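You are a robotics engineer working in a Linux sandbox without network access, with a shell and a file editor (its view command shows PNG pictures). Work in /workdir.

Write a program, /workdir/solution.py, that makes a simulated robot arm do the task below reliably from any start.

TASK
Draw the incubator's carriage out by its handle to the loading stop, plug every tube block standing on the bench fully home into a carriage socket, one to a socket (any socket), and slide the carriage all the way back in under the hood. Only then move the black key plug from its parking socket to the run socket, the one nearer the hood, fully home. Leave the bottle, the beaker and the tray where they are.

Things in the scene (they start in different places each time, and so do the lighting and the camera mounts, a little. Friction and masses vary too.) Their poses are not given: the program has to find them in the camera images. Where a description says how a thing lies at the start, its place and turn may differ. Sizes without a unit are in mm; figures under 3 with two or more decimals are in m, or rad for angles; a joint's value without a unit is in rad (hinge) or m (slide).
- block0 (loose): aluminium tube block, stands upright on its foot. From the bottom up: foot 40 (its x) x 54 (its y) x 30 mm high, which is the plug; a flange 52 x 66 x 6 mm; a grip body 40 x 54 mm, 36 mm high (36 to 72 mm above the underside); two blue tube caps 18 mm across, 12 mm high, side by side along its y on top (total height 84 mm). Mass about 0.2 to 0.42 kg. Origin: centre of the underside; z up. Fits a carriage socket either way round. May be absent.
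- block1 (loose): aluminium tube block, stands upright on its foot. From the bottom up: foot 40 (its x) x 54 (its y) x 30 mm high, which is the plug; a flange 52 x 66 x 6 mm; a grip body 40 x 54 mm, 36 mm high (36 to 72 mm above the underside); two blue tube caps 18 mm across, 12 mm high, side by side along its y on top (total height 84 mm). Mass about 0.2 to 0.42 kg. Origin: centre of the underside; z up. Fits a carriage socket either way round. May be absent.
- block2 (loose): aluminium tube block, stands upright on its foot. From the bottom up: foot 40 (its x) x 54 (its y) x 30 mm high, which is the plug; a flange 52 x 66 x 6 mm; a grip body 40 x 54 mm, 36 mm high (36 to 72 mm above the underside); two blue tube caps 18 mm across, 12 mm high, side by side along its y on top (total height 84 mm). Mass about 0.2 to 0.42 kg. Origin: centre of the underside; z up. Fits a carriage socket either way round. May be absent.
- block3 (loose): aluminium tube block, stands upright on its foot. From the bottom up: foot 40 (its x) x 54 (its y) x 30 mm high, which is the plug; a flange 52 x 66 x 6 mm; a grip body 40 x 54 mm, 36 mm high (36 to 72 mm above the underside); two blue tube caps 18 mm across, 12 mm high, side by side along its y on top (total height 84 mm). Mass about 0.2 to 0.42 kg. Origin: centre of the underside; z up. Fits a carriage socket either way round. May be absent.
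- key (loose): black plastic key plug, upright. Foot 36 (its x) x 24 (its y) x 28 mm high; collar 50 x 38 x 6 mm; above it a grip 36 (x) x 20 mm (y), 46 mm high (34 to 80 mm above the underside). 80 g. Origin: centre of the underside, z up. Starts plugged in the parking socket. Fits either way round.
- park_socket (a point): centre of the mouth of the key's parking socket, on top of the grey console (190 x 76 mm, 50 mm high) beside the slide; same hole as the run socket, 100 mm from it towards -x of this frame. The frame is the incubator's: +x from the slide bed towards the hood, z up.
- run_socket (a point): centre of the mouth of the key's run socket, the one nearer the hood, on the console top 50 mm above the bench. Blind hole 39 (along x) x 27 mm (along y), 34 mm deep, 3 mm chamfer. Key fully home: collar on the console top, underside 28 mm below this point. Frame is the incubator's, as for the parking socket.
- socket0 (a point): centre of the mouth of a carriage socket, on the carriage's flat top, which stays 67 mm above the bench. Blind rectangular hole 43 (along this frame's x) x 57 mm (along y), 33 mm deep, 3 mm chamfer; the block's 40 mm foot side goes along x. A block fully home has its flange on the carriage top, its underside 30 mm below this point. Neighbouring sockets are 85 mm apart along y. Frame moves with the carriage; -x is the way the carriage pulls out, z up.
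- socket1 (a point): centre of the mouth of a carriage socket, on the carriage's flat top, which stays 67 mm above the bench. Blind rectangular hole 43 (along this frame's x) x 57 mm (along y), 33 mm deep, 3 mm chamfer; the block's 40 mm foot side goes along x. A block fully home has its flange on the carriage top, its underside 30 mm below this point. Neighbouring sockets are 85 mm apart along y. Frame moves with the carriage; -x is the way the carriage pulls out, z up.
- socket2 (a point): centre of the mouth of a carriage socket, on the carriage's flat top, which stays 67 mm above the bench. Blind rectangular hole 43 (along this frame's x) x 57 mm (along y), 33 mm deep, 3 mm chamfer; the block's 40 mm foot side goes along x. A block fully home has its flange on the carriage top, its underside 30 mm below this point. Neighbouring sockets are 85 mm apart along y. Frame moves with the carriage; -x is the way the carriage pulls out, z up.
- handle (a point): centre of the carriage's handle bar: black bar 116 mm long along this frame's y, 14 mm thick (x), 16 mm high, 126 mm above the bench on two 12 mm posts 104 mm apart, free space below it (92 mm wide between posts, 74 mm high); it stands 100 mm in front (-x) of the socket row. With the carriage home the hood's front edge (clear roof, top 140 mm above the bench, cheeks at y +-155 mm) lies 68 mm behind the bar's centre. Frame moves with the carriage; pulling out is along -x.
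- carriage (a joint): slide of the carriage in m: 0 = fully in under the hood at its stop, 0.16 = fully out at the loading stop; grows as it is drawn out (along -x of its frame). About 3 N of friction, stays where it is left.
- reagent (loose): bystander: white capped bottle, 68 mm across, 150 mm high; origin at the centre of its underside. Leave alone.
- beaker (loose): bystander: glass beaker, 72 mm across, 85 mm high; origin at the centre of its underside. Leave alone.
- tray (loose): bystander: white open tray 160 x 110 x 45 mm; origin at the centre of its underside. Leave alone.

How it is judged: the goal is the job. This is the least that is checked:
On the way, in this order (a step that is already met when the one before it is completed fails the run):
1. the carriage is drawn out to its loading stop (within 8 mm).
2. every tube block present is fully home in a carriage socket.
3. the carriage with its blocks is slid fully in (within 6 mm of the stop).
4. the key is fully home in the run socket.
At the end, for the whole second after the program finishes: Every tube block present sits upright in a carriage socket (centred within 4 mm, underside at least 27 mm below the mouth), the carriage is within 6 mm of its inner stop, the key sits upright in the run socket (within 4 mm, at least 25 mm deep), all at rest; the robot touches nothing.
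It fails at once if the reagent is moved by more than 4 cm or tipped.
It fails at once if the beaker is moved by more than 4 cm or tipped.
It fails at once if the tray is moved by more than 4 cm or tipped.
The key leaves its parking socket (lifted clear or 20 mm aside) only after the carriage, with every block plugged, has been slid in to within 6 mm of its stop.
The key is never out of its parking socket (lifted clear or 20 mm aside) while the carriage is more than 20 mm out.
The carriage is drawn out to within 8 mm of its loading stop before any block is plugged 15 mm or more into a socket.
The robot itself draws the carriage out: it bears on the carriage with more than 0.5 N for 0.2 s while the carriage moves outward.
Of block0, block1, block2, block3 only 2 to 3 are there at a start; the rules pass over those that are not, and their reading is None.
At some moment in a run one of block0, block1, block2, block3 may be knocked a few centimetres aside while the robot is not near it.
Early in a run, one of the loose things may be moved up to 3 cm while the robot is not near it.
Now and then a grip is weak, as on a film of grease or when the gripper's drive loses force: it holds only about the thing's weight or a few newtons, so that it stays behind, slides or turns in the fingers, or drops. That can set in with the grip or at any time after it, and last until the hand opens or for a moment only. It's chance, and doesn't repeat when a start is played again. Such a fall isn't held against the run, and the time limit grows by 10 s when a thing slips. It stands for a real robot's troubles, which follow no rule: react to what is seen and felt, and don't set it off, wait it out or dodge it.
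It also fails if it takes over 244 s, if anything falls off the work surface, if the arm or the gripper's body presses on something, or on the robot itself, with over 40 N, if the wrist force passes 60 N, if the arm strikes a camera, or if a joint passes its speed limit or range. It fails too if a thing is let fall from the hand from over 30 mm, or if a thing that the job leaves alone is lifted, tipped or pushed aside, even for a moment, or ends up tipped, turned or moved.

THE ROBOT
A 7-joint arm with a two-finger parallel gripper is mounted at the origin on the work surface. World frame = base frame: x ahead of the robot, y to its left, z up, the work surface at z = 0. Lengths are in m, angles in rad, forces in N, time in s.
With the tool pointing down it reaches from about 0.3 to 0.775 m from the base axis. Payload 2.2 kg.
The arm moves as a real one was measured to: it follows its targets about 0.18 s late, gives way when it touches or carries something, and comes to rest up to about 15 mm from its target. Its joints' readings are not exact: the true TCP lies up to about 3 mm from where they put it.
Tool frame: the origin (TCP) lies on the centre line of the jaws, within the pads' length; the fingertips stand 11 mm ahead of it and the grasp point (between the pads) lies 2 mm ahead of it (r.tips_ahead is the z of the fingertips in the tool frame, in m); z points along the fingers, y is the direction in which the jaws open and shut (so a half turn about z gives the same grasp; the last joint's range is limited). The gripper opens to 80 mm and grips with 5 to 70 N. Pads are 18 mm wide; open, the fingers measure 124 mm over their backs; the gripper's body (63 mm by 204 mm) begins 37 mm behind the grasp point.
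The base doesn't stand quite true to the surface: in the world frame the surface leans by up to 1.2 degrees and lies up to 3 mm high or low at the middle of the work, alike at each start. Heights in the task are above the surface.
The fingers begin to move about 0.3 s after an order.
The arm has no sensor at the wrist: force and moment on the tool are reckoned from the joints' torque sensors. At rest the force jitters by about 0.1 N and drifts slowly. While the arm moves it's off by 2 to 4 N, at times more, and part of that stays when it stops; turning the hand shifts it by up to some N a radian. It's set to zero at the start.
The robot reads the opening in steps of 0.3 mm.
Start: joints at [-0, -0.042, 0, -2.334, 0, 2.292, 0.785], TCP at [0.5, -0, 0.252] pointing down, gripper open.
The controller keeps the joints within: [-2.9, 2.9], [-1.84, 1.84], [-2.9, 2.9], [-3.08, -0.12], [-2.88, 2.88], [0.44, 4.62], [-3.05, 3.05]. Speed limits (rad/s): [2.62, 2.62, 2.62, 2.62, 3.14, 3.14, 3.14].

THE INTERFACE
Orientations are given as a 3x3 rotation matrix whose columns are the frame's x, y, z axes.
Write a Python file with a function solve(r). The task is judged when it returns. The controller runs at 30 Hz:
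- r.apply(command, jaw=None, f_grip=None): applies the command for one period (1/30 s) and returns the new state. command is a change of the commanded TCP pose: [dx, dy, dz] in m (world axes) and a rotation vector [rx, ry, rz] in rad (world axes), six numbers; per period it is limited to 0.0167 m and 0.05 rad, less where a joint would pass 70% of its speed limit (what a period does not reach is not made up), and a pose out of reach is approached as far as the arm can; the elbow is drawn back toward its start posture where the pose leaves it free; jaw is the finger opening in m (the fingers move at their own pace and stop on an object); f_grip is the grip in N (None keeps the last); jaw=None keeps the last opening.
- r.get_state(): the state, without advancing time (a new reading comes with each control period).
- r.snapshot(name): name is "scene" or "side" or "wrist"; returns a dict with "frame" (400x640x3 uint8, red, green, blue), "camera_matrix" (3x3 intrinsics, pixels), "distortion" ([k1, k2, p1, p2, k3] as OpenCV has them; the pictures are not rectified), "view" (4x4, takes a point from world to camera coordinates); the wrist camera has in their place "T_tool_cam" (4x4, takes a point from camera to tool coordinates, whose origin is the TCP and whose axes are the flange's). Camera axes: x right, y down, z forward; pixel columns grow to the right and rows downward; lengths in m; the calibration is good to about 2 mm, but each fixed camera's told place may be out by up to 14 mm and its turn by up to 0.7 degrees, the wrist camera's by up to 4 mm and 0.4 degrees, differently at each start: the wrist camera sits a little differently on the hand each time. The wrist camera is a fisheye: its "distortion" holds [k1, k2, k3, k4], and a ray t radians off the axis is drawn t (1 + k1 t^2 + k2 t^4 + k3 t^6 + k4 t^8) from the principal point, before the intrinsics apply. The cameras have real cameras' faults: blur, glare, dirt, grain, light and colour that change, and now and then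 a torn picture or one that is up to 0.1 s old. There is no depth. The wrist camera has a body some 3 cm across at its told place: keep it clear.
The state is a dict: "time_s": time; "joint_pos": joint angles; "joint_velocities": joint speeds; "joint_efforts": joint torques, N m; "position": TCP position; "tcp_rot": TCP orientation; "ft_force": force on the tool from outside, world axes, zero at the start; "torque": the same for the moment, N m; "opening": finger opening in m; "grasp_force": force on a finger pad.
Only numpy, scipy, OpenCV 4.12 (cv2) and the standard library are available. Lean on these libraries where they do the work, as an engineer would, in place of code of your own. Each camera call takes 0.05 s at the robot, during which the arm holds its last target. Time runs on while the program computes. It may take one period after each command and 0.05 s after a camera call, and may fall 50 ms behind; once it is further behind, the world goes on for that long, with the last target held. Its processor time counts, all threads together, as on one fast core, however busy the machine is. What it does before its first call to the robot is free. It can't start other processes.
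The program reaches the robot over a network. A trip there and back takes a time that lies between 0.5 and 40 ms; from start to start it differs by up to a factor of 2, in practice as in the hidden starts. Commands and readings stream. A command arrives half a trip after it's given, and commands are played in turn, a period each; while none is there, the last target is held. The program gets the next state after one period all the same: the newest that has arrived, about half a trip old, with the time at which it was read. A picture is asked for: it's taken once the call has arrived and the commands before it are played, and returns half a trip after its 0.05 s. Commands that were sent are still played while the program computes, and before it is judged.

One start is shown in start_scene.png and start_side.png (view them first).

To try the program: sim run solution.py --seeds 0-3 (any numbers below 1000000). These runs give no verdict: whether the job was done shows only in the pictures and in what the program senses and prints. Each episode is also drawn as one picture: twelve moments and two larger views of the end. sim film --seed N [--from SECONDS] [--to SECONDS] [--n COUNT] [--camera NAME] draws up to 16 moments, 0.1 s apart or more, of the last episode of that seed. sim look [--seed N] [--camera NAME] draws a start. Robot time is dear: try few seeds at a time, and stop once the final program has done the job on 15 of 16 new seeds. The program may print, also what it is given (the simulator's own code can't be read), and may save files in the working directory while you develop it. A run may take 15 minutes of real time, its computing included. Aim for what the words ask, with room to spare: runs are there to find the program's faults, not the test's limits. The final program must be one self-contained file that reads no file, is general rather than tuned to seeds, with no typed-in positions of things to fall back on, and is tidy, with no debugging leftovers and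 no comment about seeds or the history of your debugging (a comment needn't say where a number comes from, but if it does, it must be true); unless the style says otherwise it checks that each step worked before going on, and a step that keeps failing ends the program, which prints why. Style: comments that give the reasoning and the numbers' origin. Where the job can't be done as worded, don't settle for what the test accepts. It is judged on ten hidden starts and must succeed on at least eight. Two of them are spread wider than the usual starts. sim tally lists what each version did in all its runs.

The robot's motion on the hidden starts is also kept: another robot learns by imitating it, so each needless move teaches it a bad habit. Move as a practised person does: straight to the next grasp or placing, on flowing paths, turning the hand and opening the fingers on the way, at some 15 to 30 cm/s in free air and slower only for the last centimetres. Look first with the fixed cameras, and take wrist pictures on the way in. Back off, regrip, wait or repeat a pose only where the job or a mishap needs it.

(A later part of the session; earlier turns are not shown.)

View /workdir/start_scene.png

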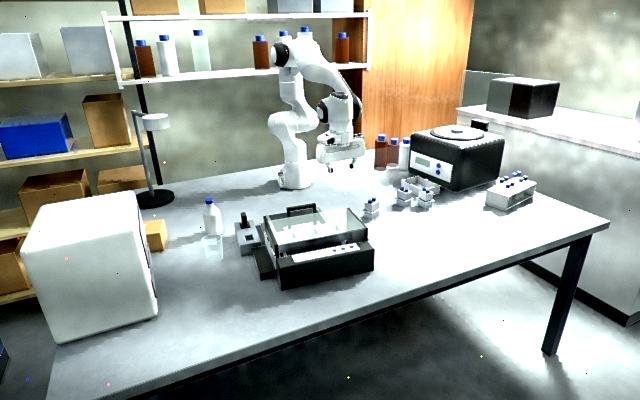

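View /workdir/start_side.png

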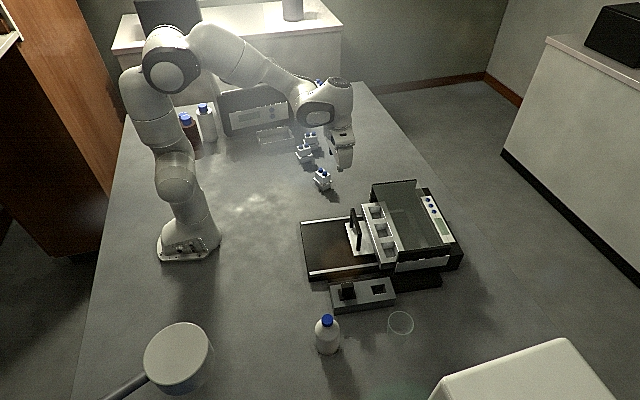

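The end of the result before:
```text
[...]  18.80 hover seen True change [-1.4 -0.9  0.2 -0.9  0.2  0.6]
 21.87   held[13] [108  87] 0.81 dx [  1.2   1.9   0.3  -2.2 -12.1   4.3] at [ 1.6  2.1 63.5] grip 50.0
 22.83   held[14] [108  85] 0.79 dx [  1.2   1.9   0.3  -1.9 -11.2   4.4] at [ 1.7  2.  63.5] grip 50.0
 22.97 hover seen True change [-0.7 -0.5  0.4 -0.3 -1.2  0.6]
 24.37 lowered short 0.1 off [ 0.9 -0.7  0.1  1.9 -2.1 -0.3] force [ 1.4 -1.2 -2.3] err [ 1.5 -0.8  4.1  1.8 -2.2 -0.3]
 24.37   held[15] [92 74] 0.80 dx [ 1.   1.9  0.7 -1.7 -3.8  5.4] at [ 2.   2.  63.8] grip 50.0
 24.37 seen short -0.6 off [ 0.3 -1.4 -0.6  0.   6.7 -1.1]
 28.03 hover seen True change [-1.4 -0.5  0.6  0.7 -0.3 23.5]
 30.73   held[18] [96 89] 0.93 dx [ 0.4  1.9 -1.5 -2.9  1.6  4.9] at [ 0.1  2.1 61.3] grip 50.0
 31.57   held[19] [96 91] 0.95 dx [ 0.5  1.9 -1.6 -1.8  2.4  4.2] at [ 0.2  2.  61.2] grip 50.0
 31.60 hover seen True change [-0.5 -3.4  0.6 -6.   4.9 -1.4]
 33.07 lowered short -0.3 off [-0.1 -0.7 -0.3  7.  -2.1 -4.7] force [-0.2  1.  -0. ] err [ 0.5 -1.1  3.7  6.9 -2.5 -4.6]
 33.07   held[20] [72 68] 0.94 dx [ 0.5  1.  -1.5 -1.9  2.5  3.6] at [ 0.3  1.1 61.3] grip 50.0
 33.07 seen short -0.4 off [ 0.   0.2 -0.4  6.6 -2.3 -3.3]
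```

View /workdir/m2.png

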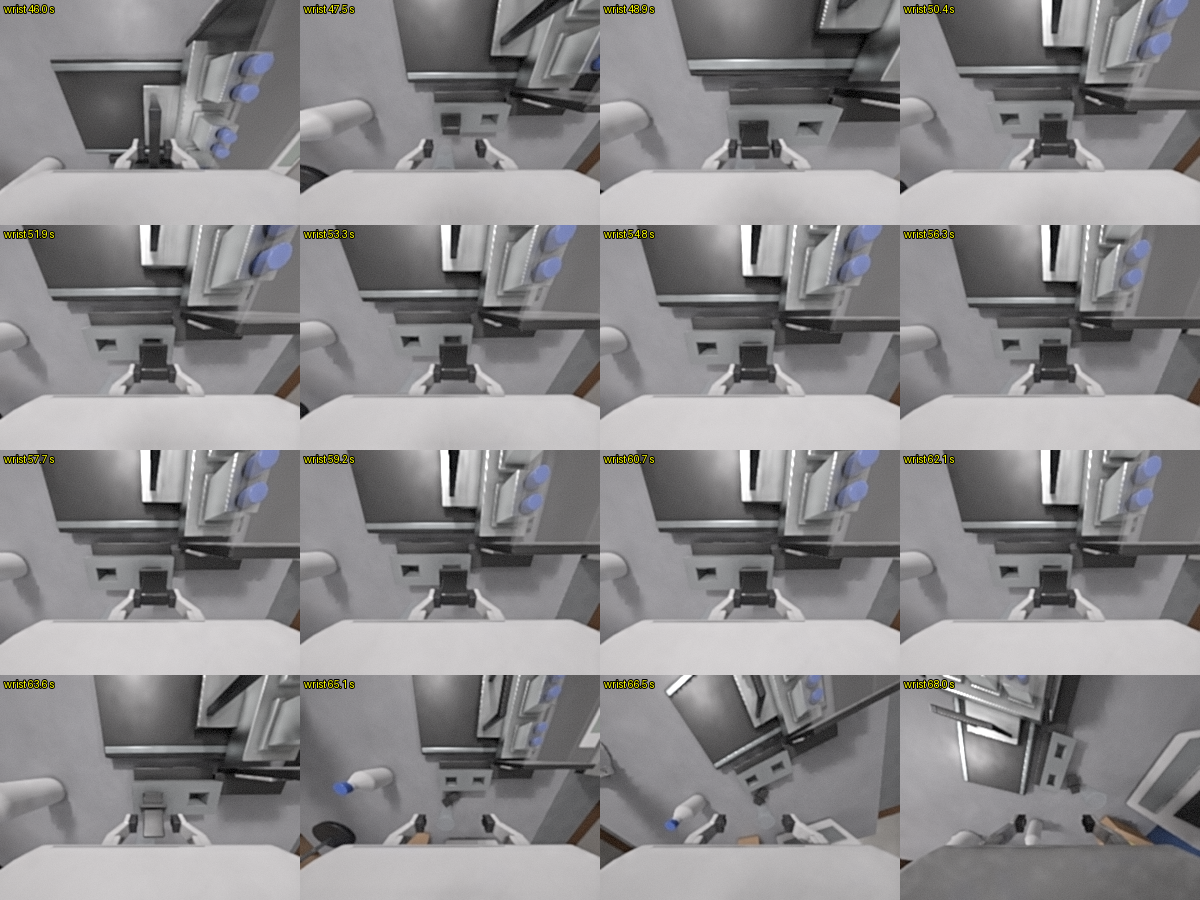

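```bash
cd /workdir; sim film --seed 110 --from 48.6 --to 51.6 --n 4 --camera wrist; ls -t pics | head -2; python3 - <<'P'
import cv2,numpy as np,glob,os
im=cv2.imread('m2.png');b=cv2.imread(max(glob.glob('pics/part_*_110.png'),key=os.path.getmtime));print(b.shape)
T=[im[225*(i//4)+100:225*(i//4)+175,300*(i%4)+110:300*(i%4)+195] for i in range(2,14)]
w=b.shape[1]//4 if b.shape[0]<400 else b.shape[1]//2
for i in range(4):
    n=b.shape[1]//w;h=w*3//4;t=cv2.resize(b[h*(i//n):h*(i//n)+h,w*(i%n):w*(i%n)+w],(300,225));T.append(t[100:175,110:195])
T=[cv2.resize((255*(t/255.)**.7).astype(np.uint8),None,fx=5,fy=5,interpolation=cv2.INTER_CUBIC) for t in T]
cv2.imwrite('m1.png',np.vstack([np.hstack(T[i:i+4]) for i in range(0,16,4)]))
P
```

View /workdir/m1.png

```text
picture: /workdir/pics/part_2_110.png
part_2_110.png
film_72_110.png
(900, 1200, 3)
```

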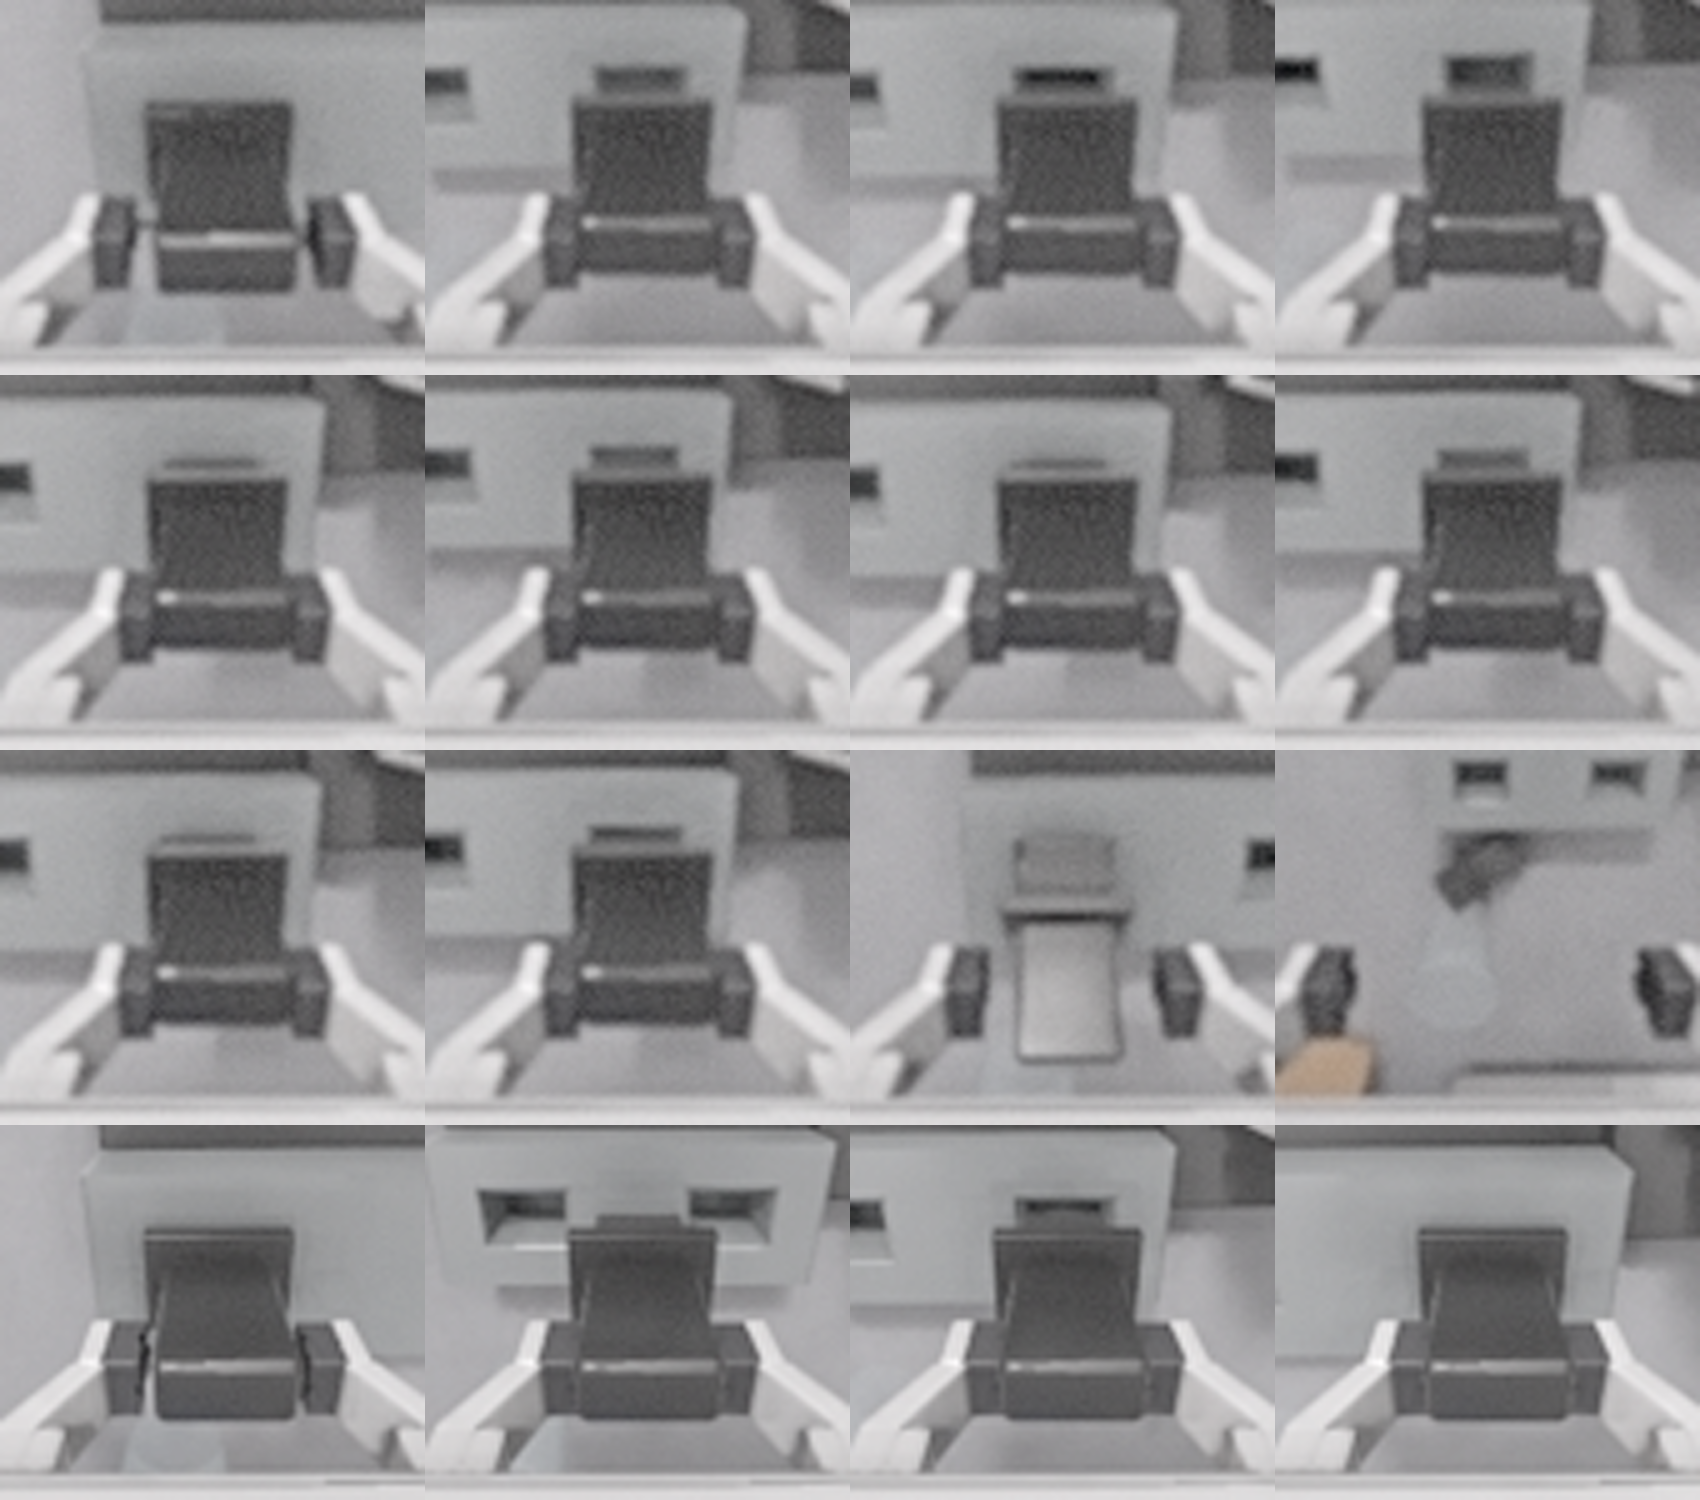

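```bash
cd /workdir; export OPENBLAS_NUM_THREADS=1; python3 - <<'P'
import pickle,numpy as np,re,cv2,glob
import dev as s
np.set_printoptions(suppress=True,precision=1,linewidth=200)
L,S,F,T=pickle.load(open('data/run_110.pkl','rb'))
inc,slide=S[9]['scene'][:2]
for a,b in ((13.6,15.05),(16.6,17.0)):
  for l in L[::2]:
    if a<l['time_s']<b:
        P=np.eye(4);P[:3,:3]=l['tcp_rot'];P[:3,3]=l['position'];P=np.linalg.inv(inc)@P
        print('%.2f'%l['time_s'],(s.moved(P,(0,0,.0626))-(-slide,-.085,.067))*1e3,P[:2,2]*1e3,np.array(l['ft_force']),np.array(l['torque'])*1e3)
K=[]
num=lambda x,k:np.array(x.split(k+' [')[1].split(']')[0].split(),float)*1e-3
for f in sorted(glob.glob('data/run_*.pkl')):
    L,S,F,T=pickle.load(open(f,'rb'));seen=set()
    for k,x in enumerate(T):
        if 'hover seen True' in x and 'held[' in T[k-2] and 'grip' in T[k-2] and 20<float(T[k-2].split('grip')[1])<31 and any('key grasp' in y for y in T[:k]) and 'mount' in T[k-1]:
            i=int(re.search(r'held\[(\d+)',T[k-2])[1]);first=[y for y in T if f'held[{i}]' in y][0]
            K.append((f,S[i],num(T[k-1],'mount'),num(first,'at'),int(re.findall(r'key grasp (\d)',''.join(T[:k]))[-1])));break
pickle.dump(K,open('data/keys.pkl','wb'));print(len(K),[k[4] for k in K])
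ims=[]
for f,d,m,at,g in K[:20]:
    pic=s.Picture(d);C=np.linalg.inv(pic.told@s.frame(m[:3],m[3:]));P=np.linalg.inv(s.KEY_GRASPS[g].pose);P[:3,3]=at
    e=s.visible_edges(pic,s.KEY,C@P,[(s.KEY,C@P),(s.hand_shape(.036,True),C)])[0];uv=pic.project(s.moved(C@P,e[:,:3]))[0]
    im=(255*(d['frame'][190:390,240:420,::-1]/255.)**.6).astype(np.uint8);im=cv2.resize(im,None,fx=2,fy=2,interpolation=cv2.INTER_CUBIC)
    for u in uv: cv2.circle(im,tuple(np.int32((u-(240,190))*2+1)),1,(0,0,255),-1)
    ims.append(im)
while len(ims)%5: ims.append(ims[0]*0)
cv2.imwrite('m1.png',np.vstack([np.hstack(ims[i:i+5]) for i in range(0,len(ims),5)]))
P
```

View /workdir/m1.png

```text
13.66 [-0.9 -2.3  2.7] [-8.1  2. ] [ 0.6 -0.4 -3. ] [-42.5  55.4  49.1]
13.72 [-0.6 -1.9  0.8] [-7.5  1.9] [ 0.3  0.1 -3.3] [-60.9  34.6  50. ]
13.79 [ 0.1 -1.9 -0. ] [-5.2  0.9] [ 0.2 -0.3 -1. ] [ 62.9  55.6 -23.8]
13.86 [ 0.7 -1.8  0. ] [-3.4  0.1] [-0.5  0.1 -0.9] [-40.1 304.    7.2]
13.93 [ 0.9 -1.8 -0.1] [-2.8 -0.1] [-0.4  0.2 -0.6] [-58.  349.5  24.5]
13.99 [ 1.  -1.8 -0.1] [-2.7 -0.2] [-0.6  0.2  0.1] [-66.  323.9   6.6]
14.06 [ 0.9 -1.8 -0.1] [-2.7 -0.2] [-0.7  0.1  0.5] [-78.7 333.   -4.9]
14.12 [ 0.9 -1.8 -0.1] [-2.8 -0.1] [-0.7  0.2  0.8] [-88.2 338.6  11. ]
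14.19 [ 0.9 -1.8 -0.1] [-2.8 -0.1] [-0.7  0.2  0.8] [-70.5 347.5  16.5]
14.26 [ 0.9 -1.8 -0.1] [-2.8 -0.1] [-0.7  0.2  0.8] [-66.8 341.1   7.8]
14.32 [ 0.9 -1.7 -0.1] [-2.8 -0.1] [-0.7  0.3  1. ] [-96.1 368.4  -8.3]
14.39 [ 0.9 -1.8 -0.1] [-2.8 -0.1] [-0.7  0.2  1.2] [-100.4  362.9   11. ]
14.46 [ 0.9 -1.8 -0.1] [-2.8 -0.1] [-0.7  0.1  1.2] [-89.7 338.1 -18.4]
14.53 [ 0.9 -1.8 -0.1] [-2.8 -0.1] [-0.7  0.   1.1] [-104.1  355.4   -6.8]
14.59 [ 1.  -1.8 -0.1] [-2.8 -0.1] [-0.6 -0.   1. ] [-131.2  347.3    7.1]
14.66 [ 0.9 -1.8 -0.1] [-2.8 -0.1] [-0.7 -0.1  1.1] [-144.6  367.7    9.4]
14.72 [ 0.9 -1.7 -0.1] [-2.8 -0.1] [-0.7 -0.   1. ] [-165.1  355.8    2.6]
14.79 [ 0.9 -1.7 -0.1] [-3. -0.] [-0.5 -0.3  1.3] [-261.5  275.     8.5]
14.86 [ 0.8 -1.7 -0.2] [-3.3  0.1] [-0.2 -0.3  1.4] [-350.3  185.4   17.7]
14.93 [ 0.8 -1.7 -0.2] [-3.4  0.2] [ 0.1 -0.5  1.5] [-354.6  113.    39.8]
14.99 [ 0.3 -1.2 -0.7] [-5.4  1.2] [-0.5  0.6 -4.1] [  73.3 -146.2  -71.6]
16.67 [-1.7  0.1  1.6] [-10.5   1.4] [ 0.5 -0.1 -2.6] [-106.3  -33.4   40. ]
16.73 [-1.7  0.  -0.4] [-10.4   1. ] [ 0.6  1.1 -2. ] [-349.1  -28.   136.4]
16.80 [-1.7 -0.1 -2.5] [-10.2   0.7] [ 0.4  1.3 -2.4] [-353.7  -41.2  123.5]
16.87 [-1.7 -0.2 -4.5] [-10.2   0.5] [-0.1  1.4 -2.5] [-386.8 -124.7   87.2]
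16.93 [-1.8 -0.2 -6.4] [-10.3   0.4] [-0.6  1.3 -2.6] [-333.9 -188.    28.2]
23 [3, 3, 3, 3, 1, 1, 3, 3, 1, 1, 1, 3, 3, 1, 3, 1, 3, 3, 1, 1, 1, 1, 3]
```

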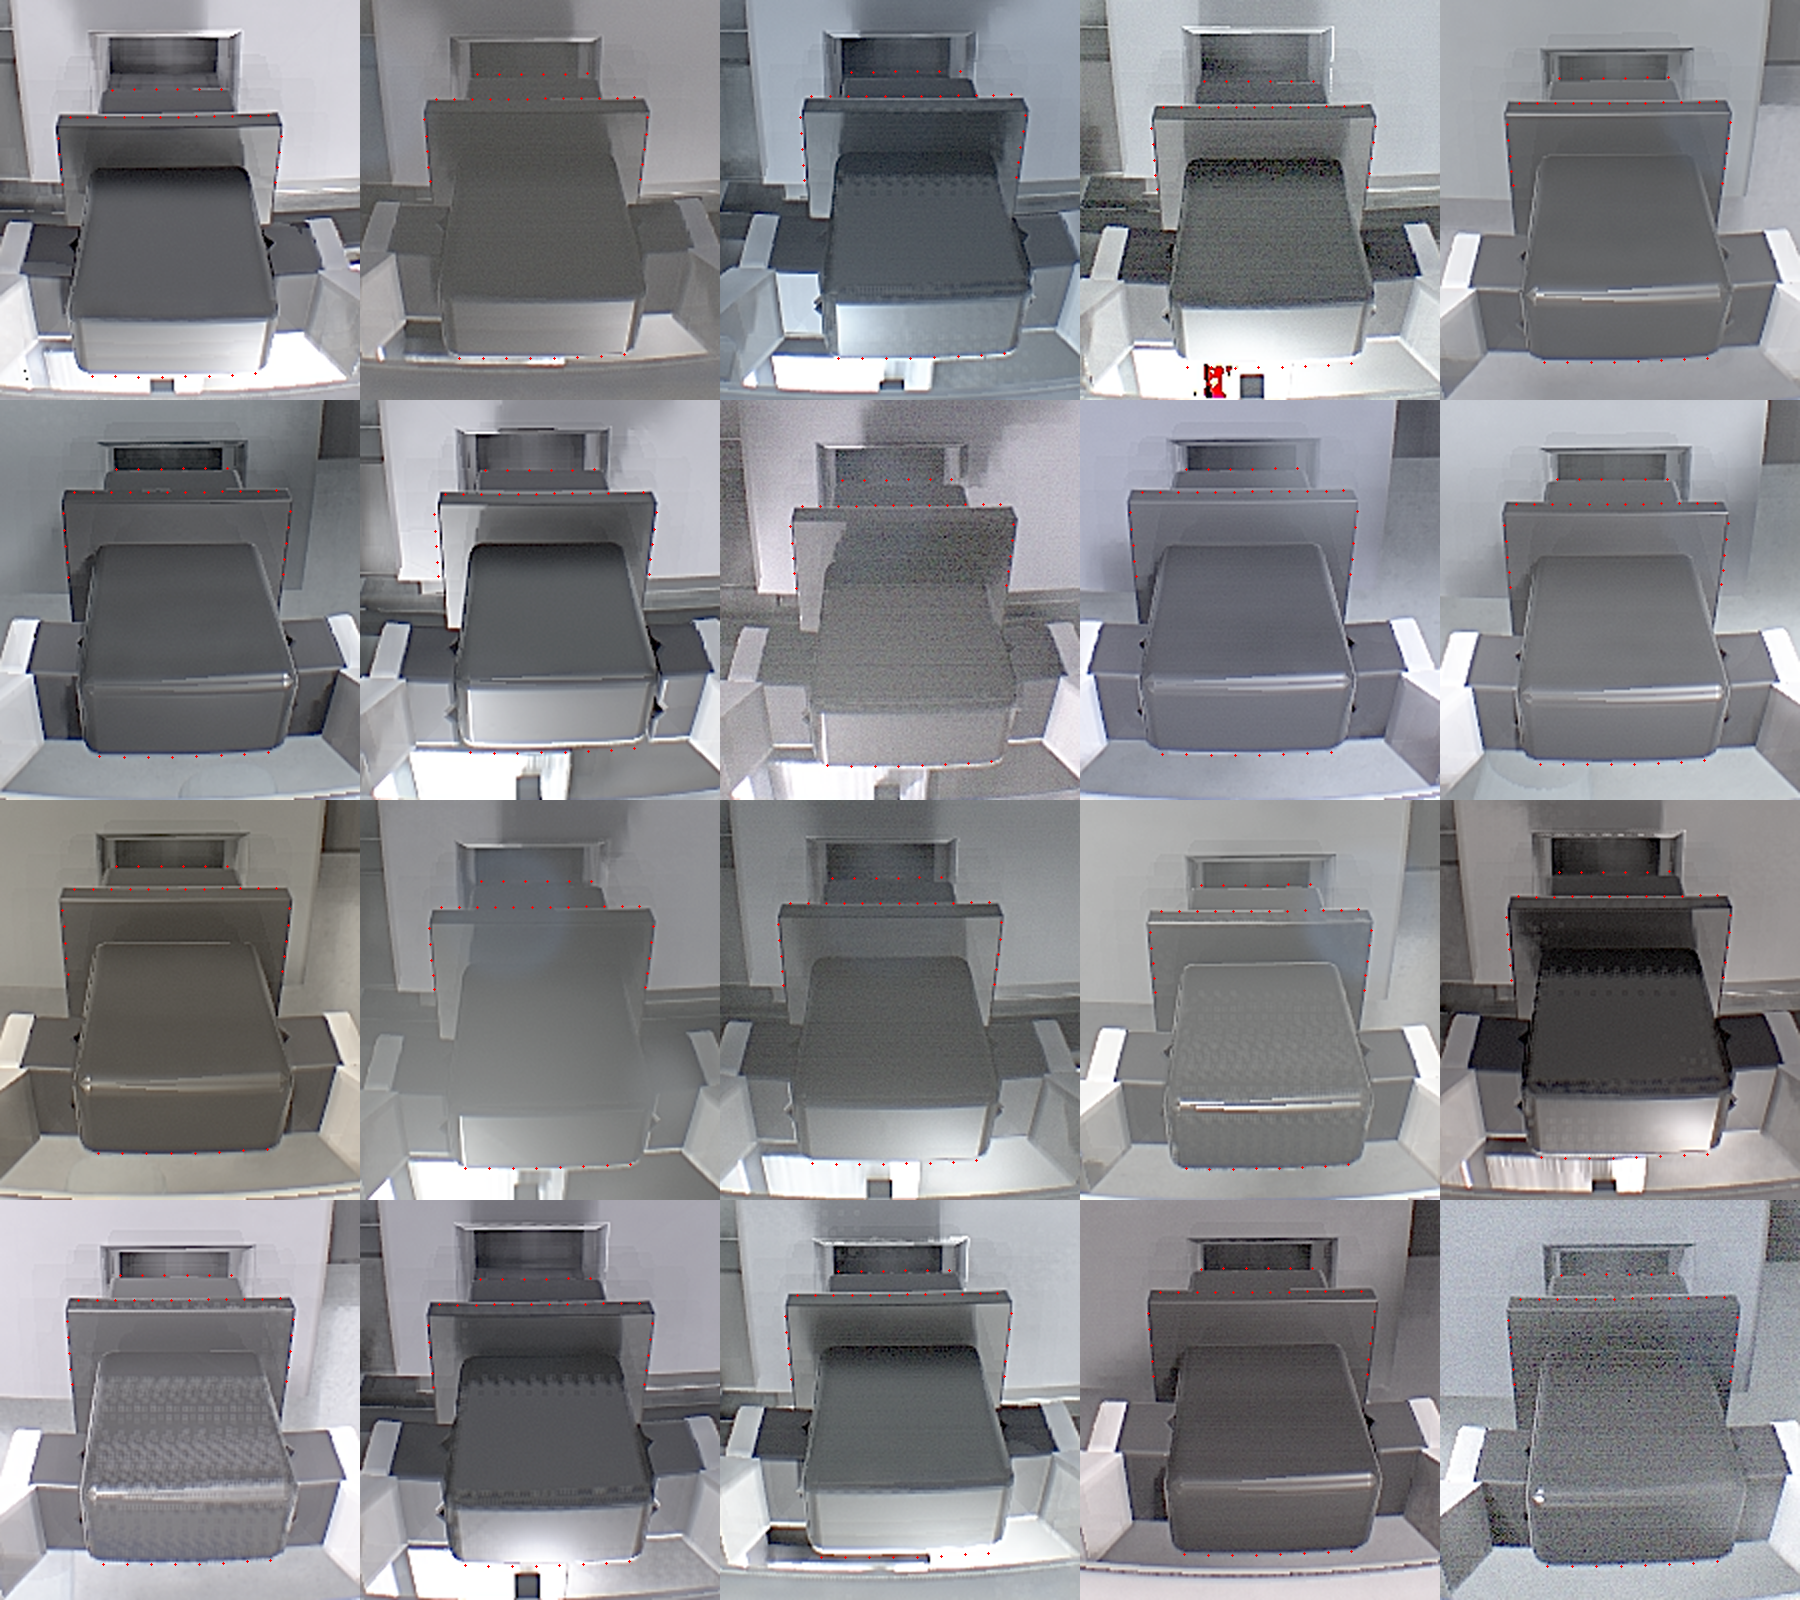

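```bash
cd /workdir; export OPENBLAS_NUM_THREADS=1; python3 - <<'P'
import pickle,numpy as np,re,glob
np.set_printoptions(suppress=True,precision=1,linewidth=200)
num=lambda x,k:np.array(x.split(k+' [')[1].split(']')[0].split(),float)
R=[]
for s in (4,14,15,16,17,18,19,20,21,22,23,102,109,110):
    L,S,F,T=pickle.load(open(f'data/run_{s}.pkl','rb'));t=np.array([l['time_s'] for l in L])
    for k,x in enumerate(T):
        if 'lowered' in x:
            j=[i for i in range(k) if 'hover' in T[i]][-1];c=[i for i in range(k) if 'closed' in T[i]][-1]
            e=[i for i in range(k,len(T)) if 'seen short' in T[i]][0];key='35.' in T[c].split('force')[0].split('closed')[1]
            l=L[np.searchsorted(t,float(x.split()[0]))-1];h=L[np.searchsorted(t,float(T[j].split()[0]))]
            rim=sum('rim short' in y for y in T[c:k]);ax=np.array(l['tcp_rot'])[:2,0]
            sock='key' if key else [y for y in T[:k] if 'choose' in y][-1].split()[-1]
            R.append((sock,int(np.round(np.arctan2(ax[1],ax[0])/1.57))%4,s,rim,'hoverdx',num(T[j-1],'dx')[:3],'seatdx',num(T[e-1],'dx')[:3],'seen-low',num(T[e],'off')[:2]-num(x,'off')[:2],'dq',(np.array(l['joint_pos'])-h['joint_pos'])[[0,2,4]]*1e3))
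for r in sorted(R,key=lambda r:r[:3]): print(*r)
P
```

```text
0 0 4 0 hoverdx [-1.2 -3.  -0.8] seatdx [0.3 1.2 0.9] seen-low [-2.  -0.5] dq [-94.   88.5 -22.9]
0 0 14 1 hoverdx [-0.3  0.   0.4] seatdx [-0.1  0.9  0.1] seen-low [-0.5 -0.8] dq [-11.1  10.   -7.9]
0 0 15 0 hoverdx [ 3.6 -2.2 -1.2] seatdx [0.3 0.8 0.1] seen-low [-1.3 -1.2] dq [-96.2  93.9  -7.7]
0 0 16 0 hoverdx [-0.2  0.1 -2.1] seatdx [0.1 1.1 0. ] seen-low [-0.1 -0.9] dq [-82.5  78.2  -0.1]
0 0 20 0 hoverdx [-2.6  1.1 -2. ] seatdx [ 0.2  1.2 -0. ] seen-low [-1.7 -2.3] dq [ 12.3 -12.   -4.8]
0 0 22 1 hoverdx [-0.3  0.3  0.3] seatdx [0.2 1.2 1.2] seen-low [-1.7 -1.1] dq [-13.7  14.9  -2.6]
0 0 110 1 hoverdx [ 0.1 -0.  -0. ] seatdx [0.1 0.9 0.3] seen-low [-0.1 -1. ] dq [-1.8  0.  -6.3]
0 2 17 0 hoverdx [-1.1 -2.7 -0.5] seatdx [0.3 0.8 0.1] seen-low [ 0.  -0.6] dq [-92.1  84.1  -4.3]
0 2 18 0 hoverdx [ 1.8  0.3 -0.9] seatdx [0.3 1.  0.2] seen-low [-2.8 -0.7] dq [-85.3  82.  -10. ]
0 2 19 0 hoverdx [ 1.9 -1.5 -0.2] seatdx [ 0.4  0.9 -0.1] seen-low [0.1 0.1] dq [ 50.9 -54.8 -10.5]
0 2 21 0 hoverdx [-2.5  1.  -1.7] seatdx [0.5 1.  1.4] seen-low [-1.  -1.5] dq [-83.3  81.   -3.5]
0 2 23 0 hoverdx [0.1 3.1 1.6] seatdx [-0.3  2.4 -1.8] seen-low [ 2.7 -2. ] dq [-5.1  5.9  0. ]
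0 2 102 0 hoverdx [-1.2 -2.3 -0.5] seatdx [0.4 0.8 0.1] seen-low [-0.1 -0.8] dq [-64.   56.8  -0. ]
0 2 109 0 hoverdx [-2.   1.7 -0.9] seatdx [0.9 0.9 0.6] seen-low [-0.9 -1.8] dq [-47.1  46.    0.1]
1 0 16 0 hoverdx [ 0.5 -0.6  0.6] seatdx [-0.1  0.9  0.3] seen-low [ 0.1 -0.5] dq [-76.3  70.1  -0. ]
1 0 21 0 hoverdx [-0.9 -0.9 -3.4] seatdx [0.  0.8 0.7] seen-low [ 0.4 -0.9] dq [-66.   61.7  -0. ]
1 0 110 0 hoverdx [ 0.6 -0.4  0.6] seatdx [ 0.   0.9 -0. ] seen-low [ 0. -1.] dq [-101.7  100.   -15.1]
1 1 23 0 hoverdx [0.4 0.7 0.6] seatdx [0.  0.9 0.5] seen-low [ 0.  -1.2] dq [-17.2  18.2   0. ]
1 2 109 0 hoverdx [-0.6 -0.5  0.4] seatdx [ 0.2  0.7 -0. ] seen-low [-0.6 -0.7] dq [-38.6  32.2   0. ]
2 0 4 0 hoverdx [ 2.  -0.4  1.8] seatdx [0.4 0.5 0.2] seen-low [-1.1 -0.7] dq [-16.1  13.2  -0. ]
2 0 14 0 hoverdx [0.7 0.3 1.6] seatdx [0.2 0.6 0.3] seen-low [-0.9 -0.7] dq [-77.8  73.4  -0. ]
2 0 15 0 hoverdx [ 1.1 -0.   1.6] seatdx [0.  0.6 0.3] seen-low [ 0.5 -0.6] dq [-13.4  13.8   5.6]
2 0 18 0 hoverdx [-1.4 -1.1  1.2] seatdx [0.2 0.6 0.5] seen-low [ 0.  -0.5] dq [-125.9  120.4  -33.1]
2 0 19 0 hoverdx [ 0.2 -0.4  0.5] seatdx [0.3 0.6 1.5] seen-low [ 0.4 -0.5] dq [-116.4  113.3  -25.3]
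2 0 20 0 hoverdx [ 0.5 -0.1  1.4] seatdx [0.4 0.7 0.2] seen-low [-1.1 -0.8] dq [-68.6  63.    0.1]
2 0 21 0 hoverdx [ 0.4 -0.8  1. ] seatdx [0.3 0.7 0.6] seen-low [-0.2  0. ] dq [-122.   118.4  -18.5]
2 0 22 0 hoverdx [2.1 0.2 1.4] seatdx [0.3 0.6 1. ] seen-low [-1.8 -0.3] dq [-87.1  80.5  -0. ]
2 0 102 0 hoverdx [ 1.3 -1.5  1.3] seatdx [0.1 0.9 1.1] seen-low [-0.7 -0.6] dq [-118.3  111.8  -15.7]
2 0 109 0 hoverdx [-1.1 -4.1  0.6] seatdx [0.1 0.6 0.1] seen-low [0.1 0.9] dq [-90.3  79.1  -4.3]
2 2 16 0 hoverdx [ 2.  -2.  -0.1] seatdx [0.1 0.6 1. ] seen-low [-0.8 -0.4] dq [-7.7  0.1 -0.2]
2 2 17 0 hoverdx [ 0.4 -0.3  1.1] seatdx [-0.   0.4 -0.1] seen-low [ 0.1 -0.5] dq [-84.9  78.8   0. ]
2 2 23 0 hoverdx [1.2 1.5 0. ] seatdx [-0.4  1.   0.5] seen-low [ 0.3 -0.8] dq [-40.2  37.8   0.1]
2 2 110 0 hoverdx [ 1.2 -1.8  1. ] seatdx [ 0.1  0.5 -0.2] seen-low [-1.5 -0.2] dq [-24.6  20.7   0. ]
key 1 15 0 hoverdx [-0.  -0.7 -0.6] seatdx [ 0.1  0.5 -0.1] seen-low [ 0.1 -0.2] dq [-20.5  18.3  -2.1]
key 1 16 0 hoverdx [ 0.4 -0.8 -0.4] seatdx [ 0.1  0.5 -0.1] seen-low [-0.1 -0.3] dq [-19.4  18.   -3.8]
key 1 17 0 hoverdx [ 0.3 -0.7 -0.4] seatdx [0.1 0.5 0.9] seen-low [ 0.2 -0.5] dq [ 0.   0.  -2.1]
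key 1 23 0 hoverdx [ 0.3 -1.   0. ] seatdx [0.2 0.5 0.1] seen-low [ 0.  -0.4] dq [-1.  -0.  -0.7]
key 1 110 0 hoverdx [ 0.4 -0.9 -0.1] seatdx [ 0.   0.6 -0.2] seen-low [-0.1 -0.6] dq [-1.3  0.  -1. ]
key 3 4 2 hoverdx [-0.  -0.1 -0.1] seatdx [ 0.2  0.5 -0.2] seen-low [ 0.3 -2.2] dq [ 70.1 -59.1 -73.9]
key 3 14 0 hoverdx [-0.1 -0.4  0.2] seatdx [0.1 0.3 0.1] seen-low [-0.1 -0.2] dq [  1.1  -0.  -16.1]
key 3 18 0 hoverdx [-0.  -0.5 -0.6] seatdx [0.  0.5 0.2] seen-low [ 0.  -0.5] dq [ -0.4   0.1 -18. ]
key 3 19 0 hoverdx [ 0.1 -0.4 -1.1] seatdx [0.1 0.7 0.5] seen-low [ 0.1 -0.8] dq [ -0.2   1.  -14.2]
key 3 21 0 hoverdx [-0.1 -0.4 -0.1] seatdx [0.1 0.3 0.1] seen-low [-0.4  1. ] dq [-0.5  0.  -1.1]
key 3 102 0 hoverdx [ 0.  -0.3 -0.5] seatdx [-0.1  0.1  0.4] seen-low [ 0.2 -0.9] dq [-0.1  1.3 -9.4]
key 3 109 0 hoverdx [-0.2 -0.  -0.1] seatdx [0.1 0.4 0. ] seen-low [ 0.1 -1.6] dq [ -1.9  -0.1 -17. ]
```

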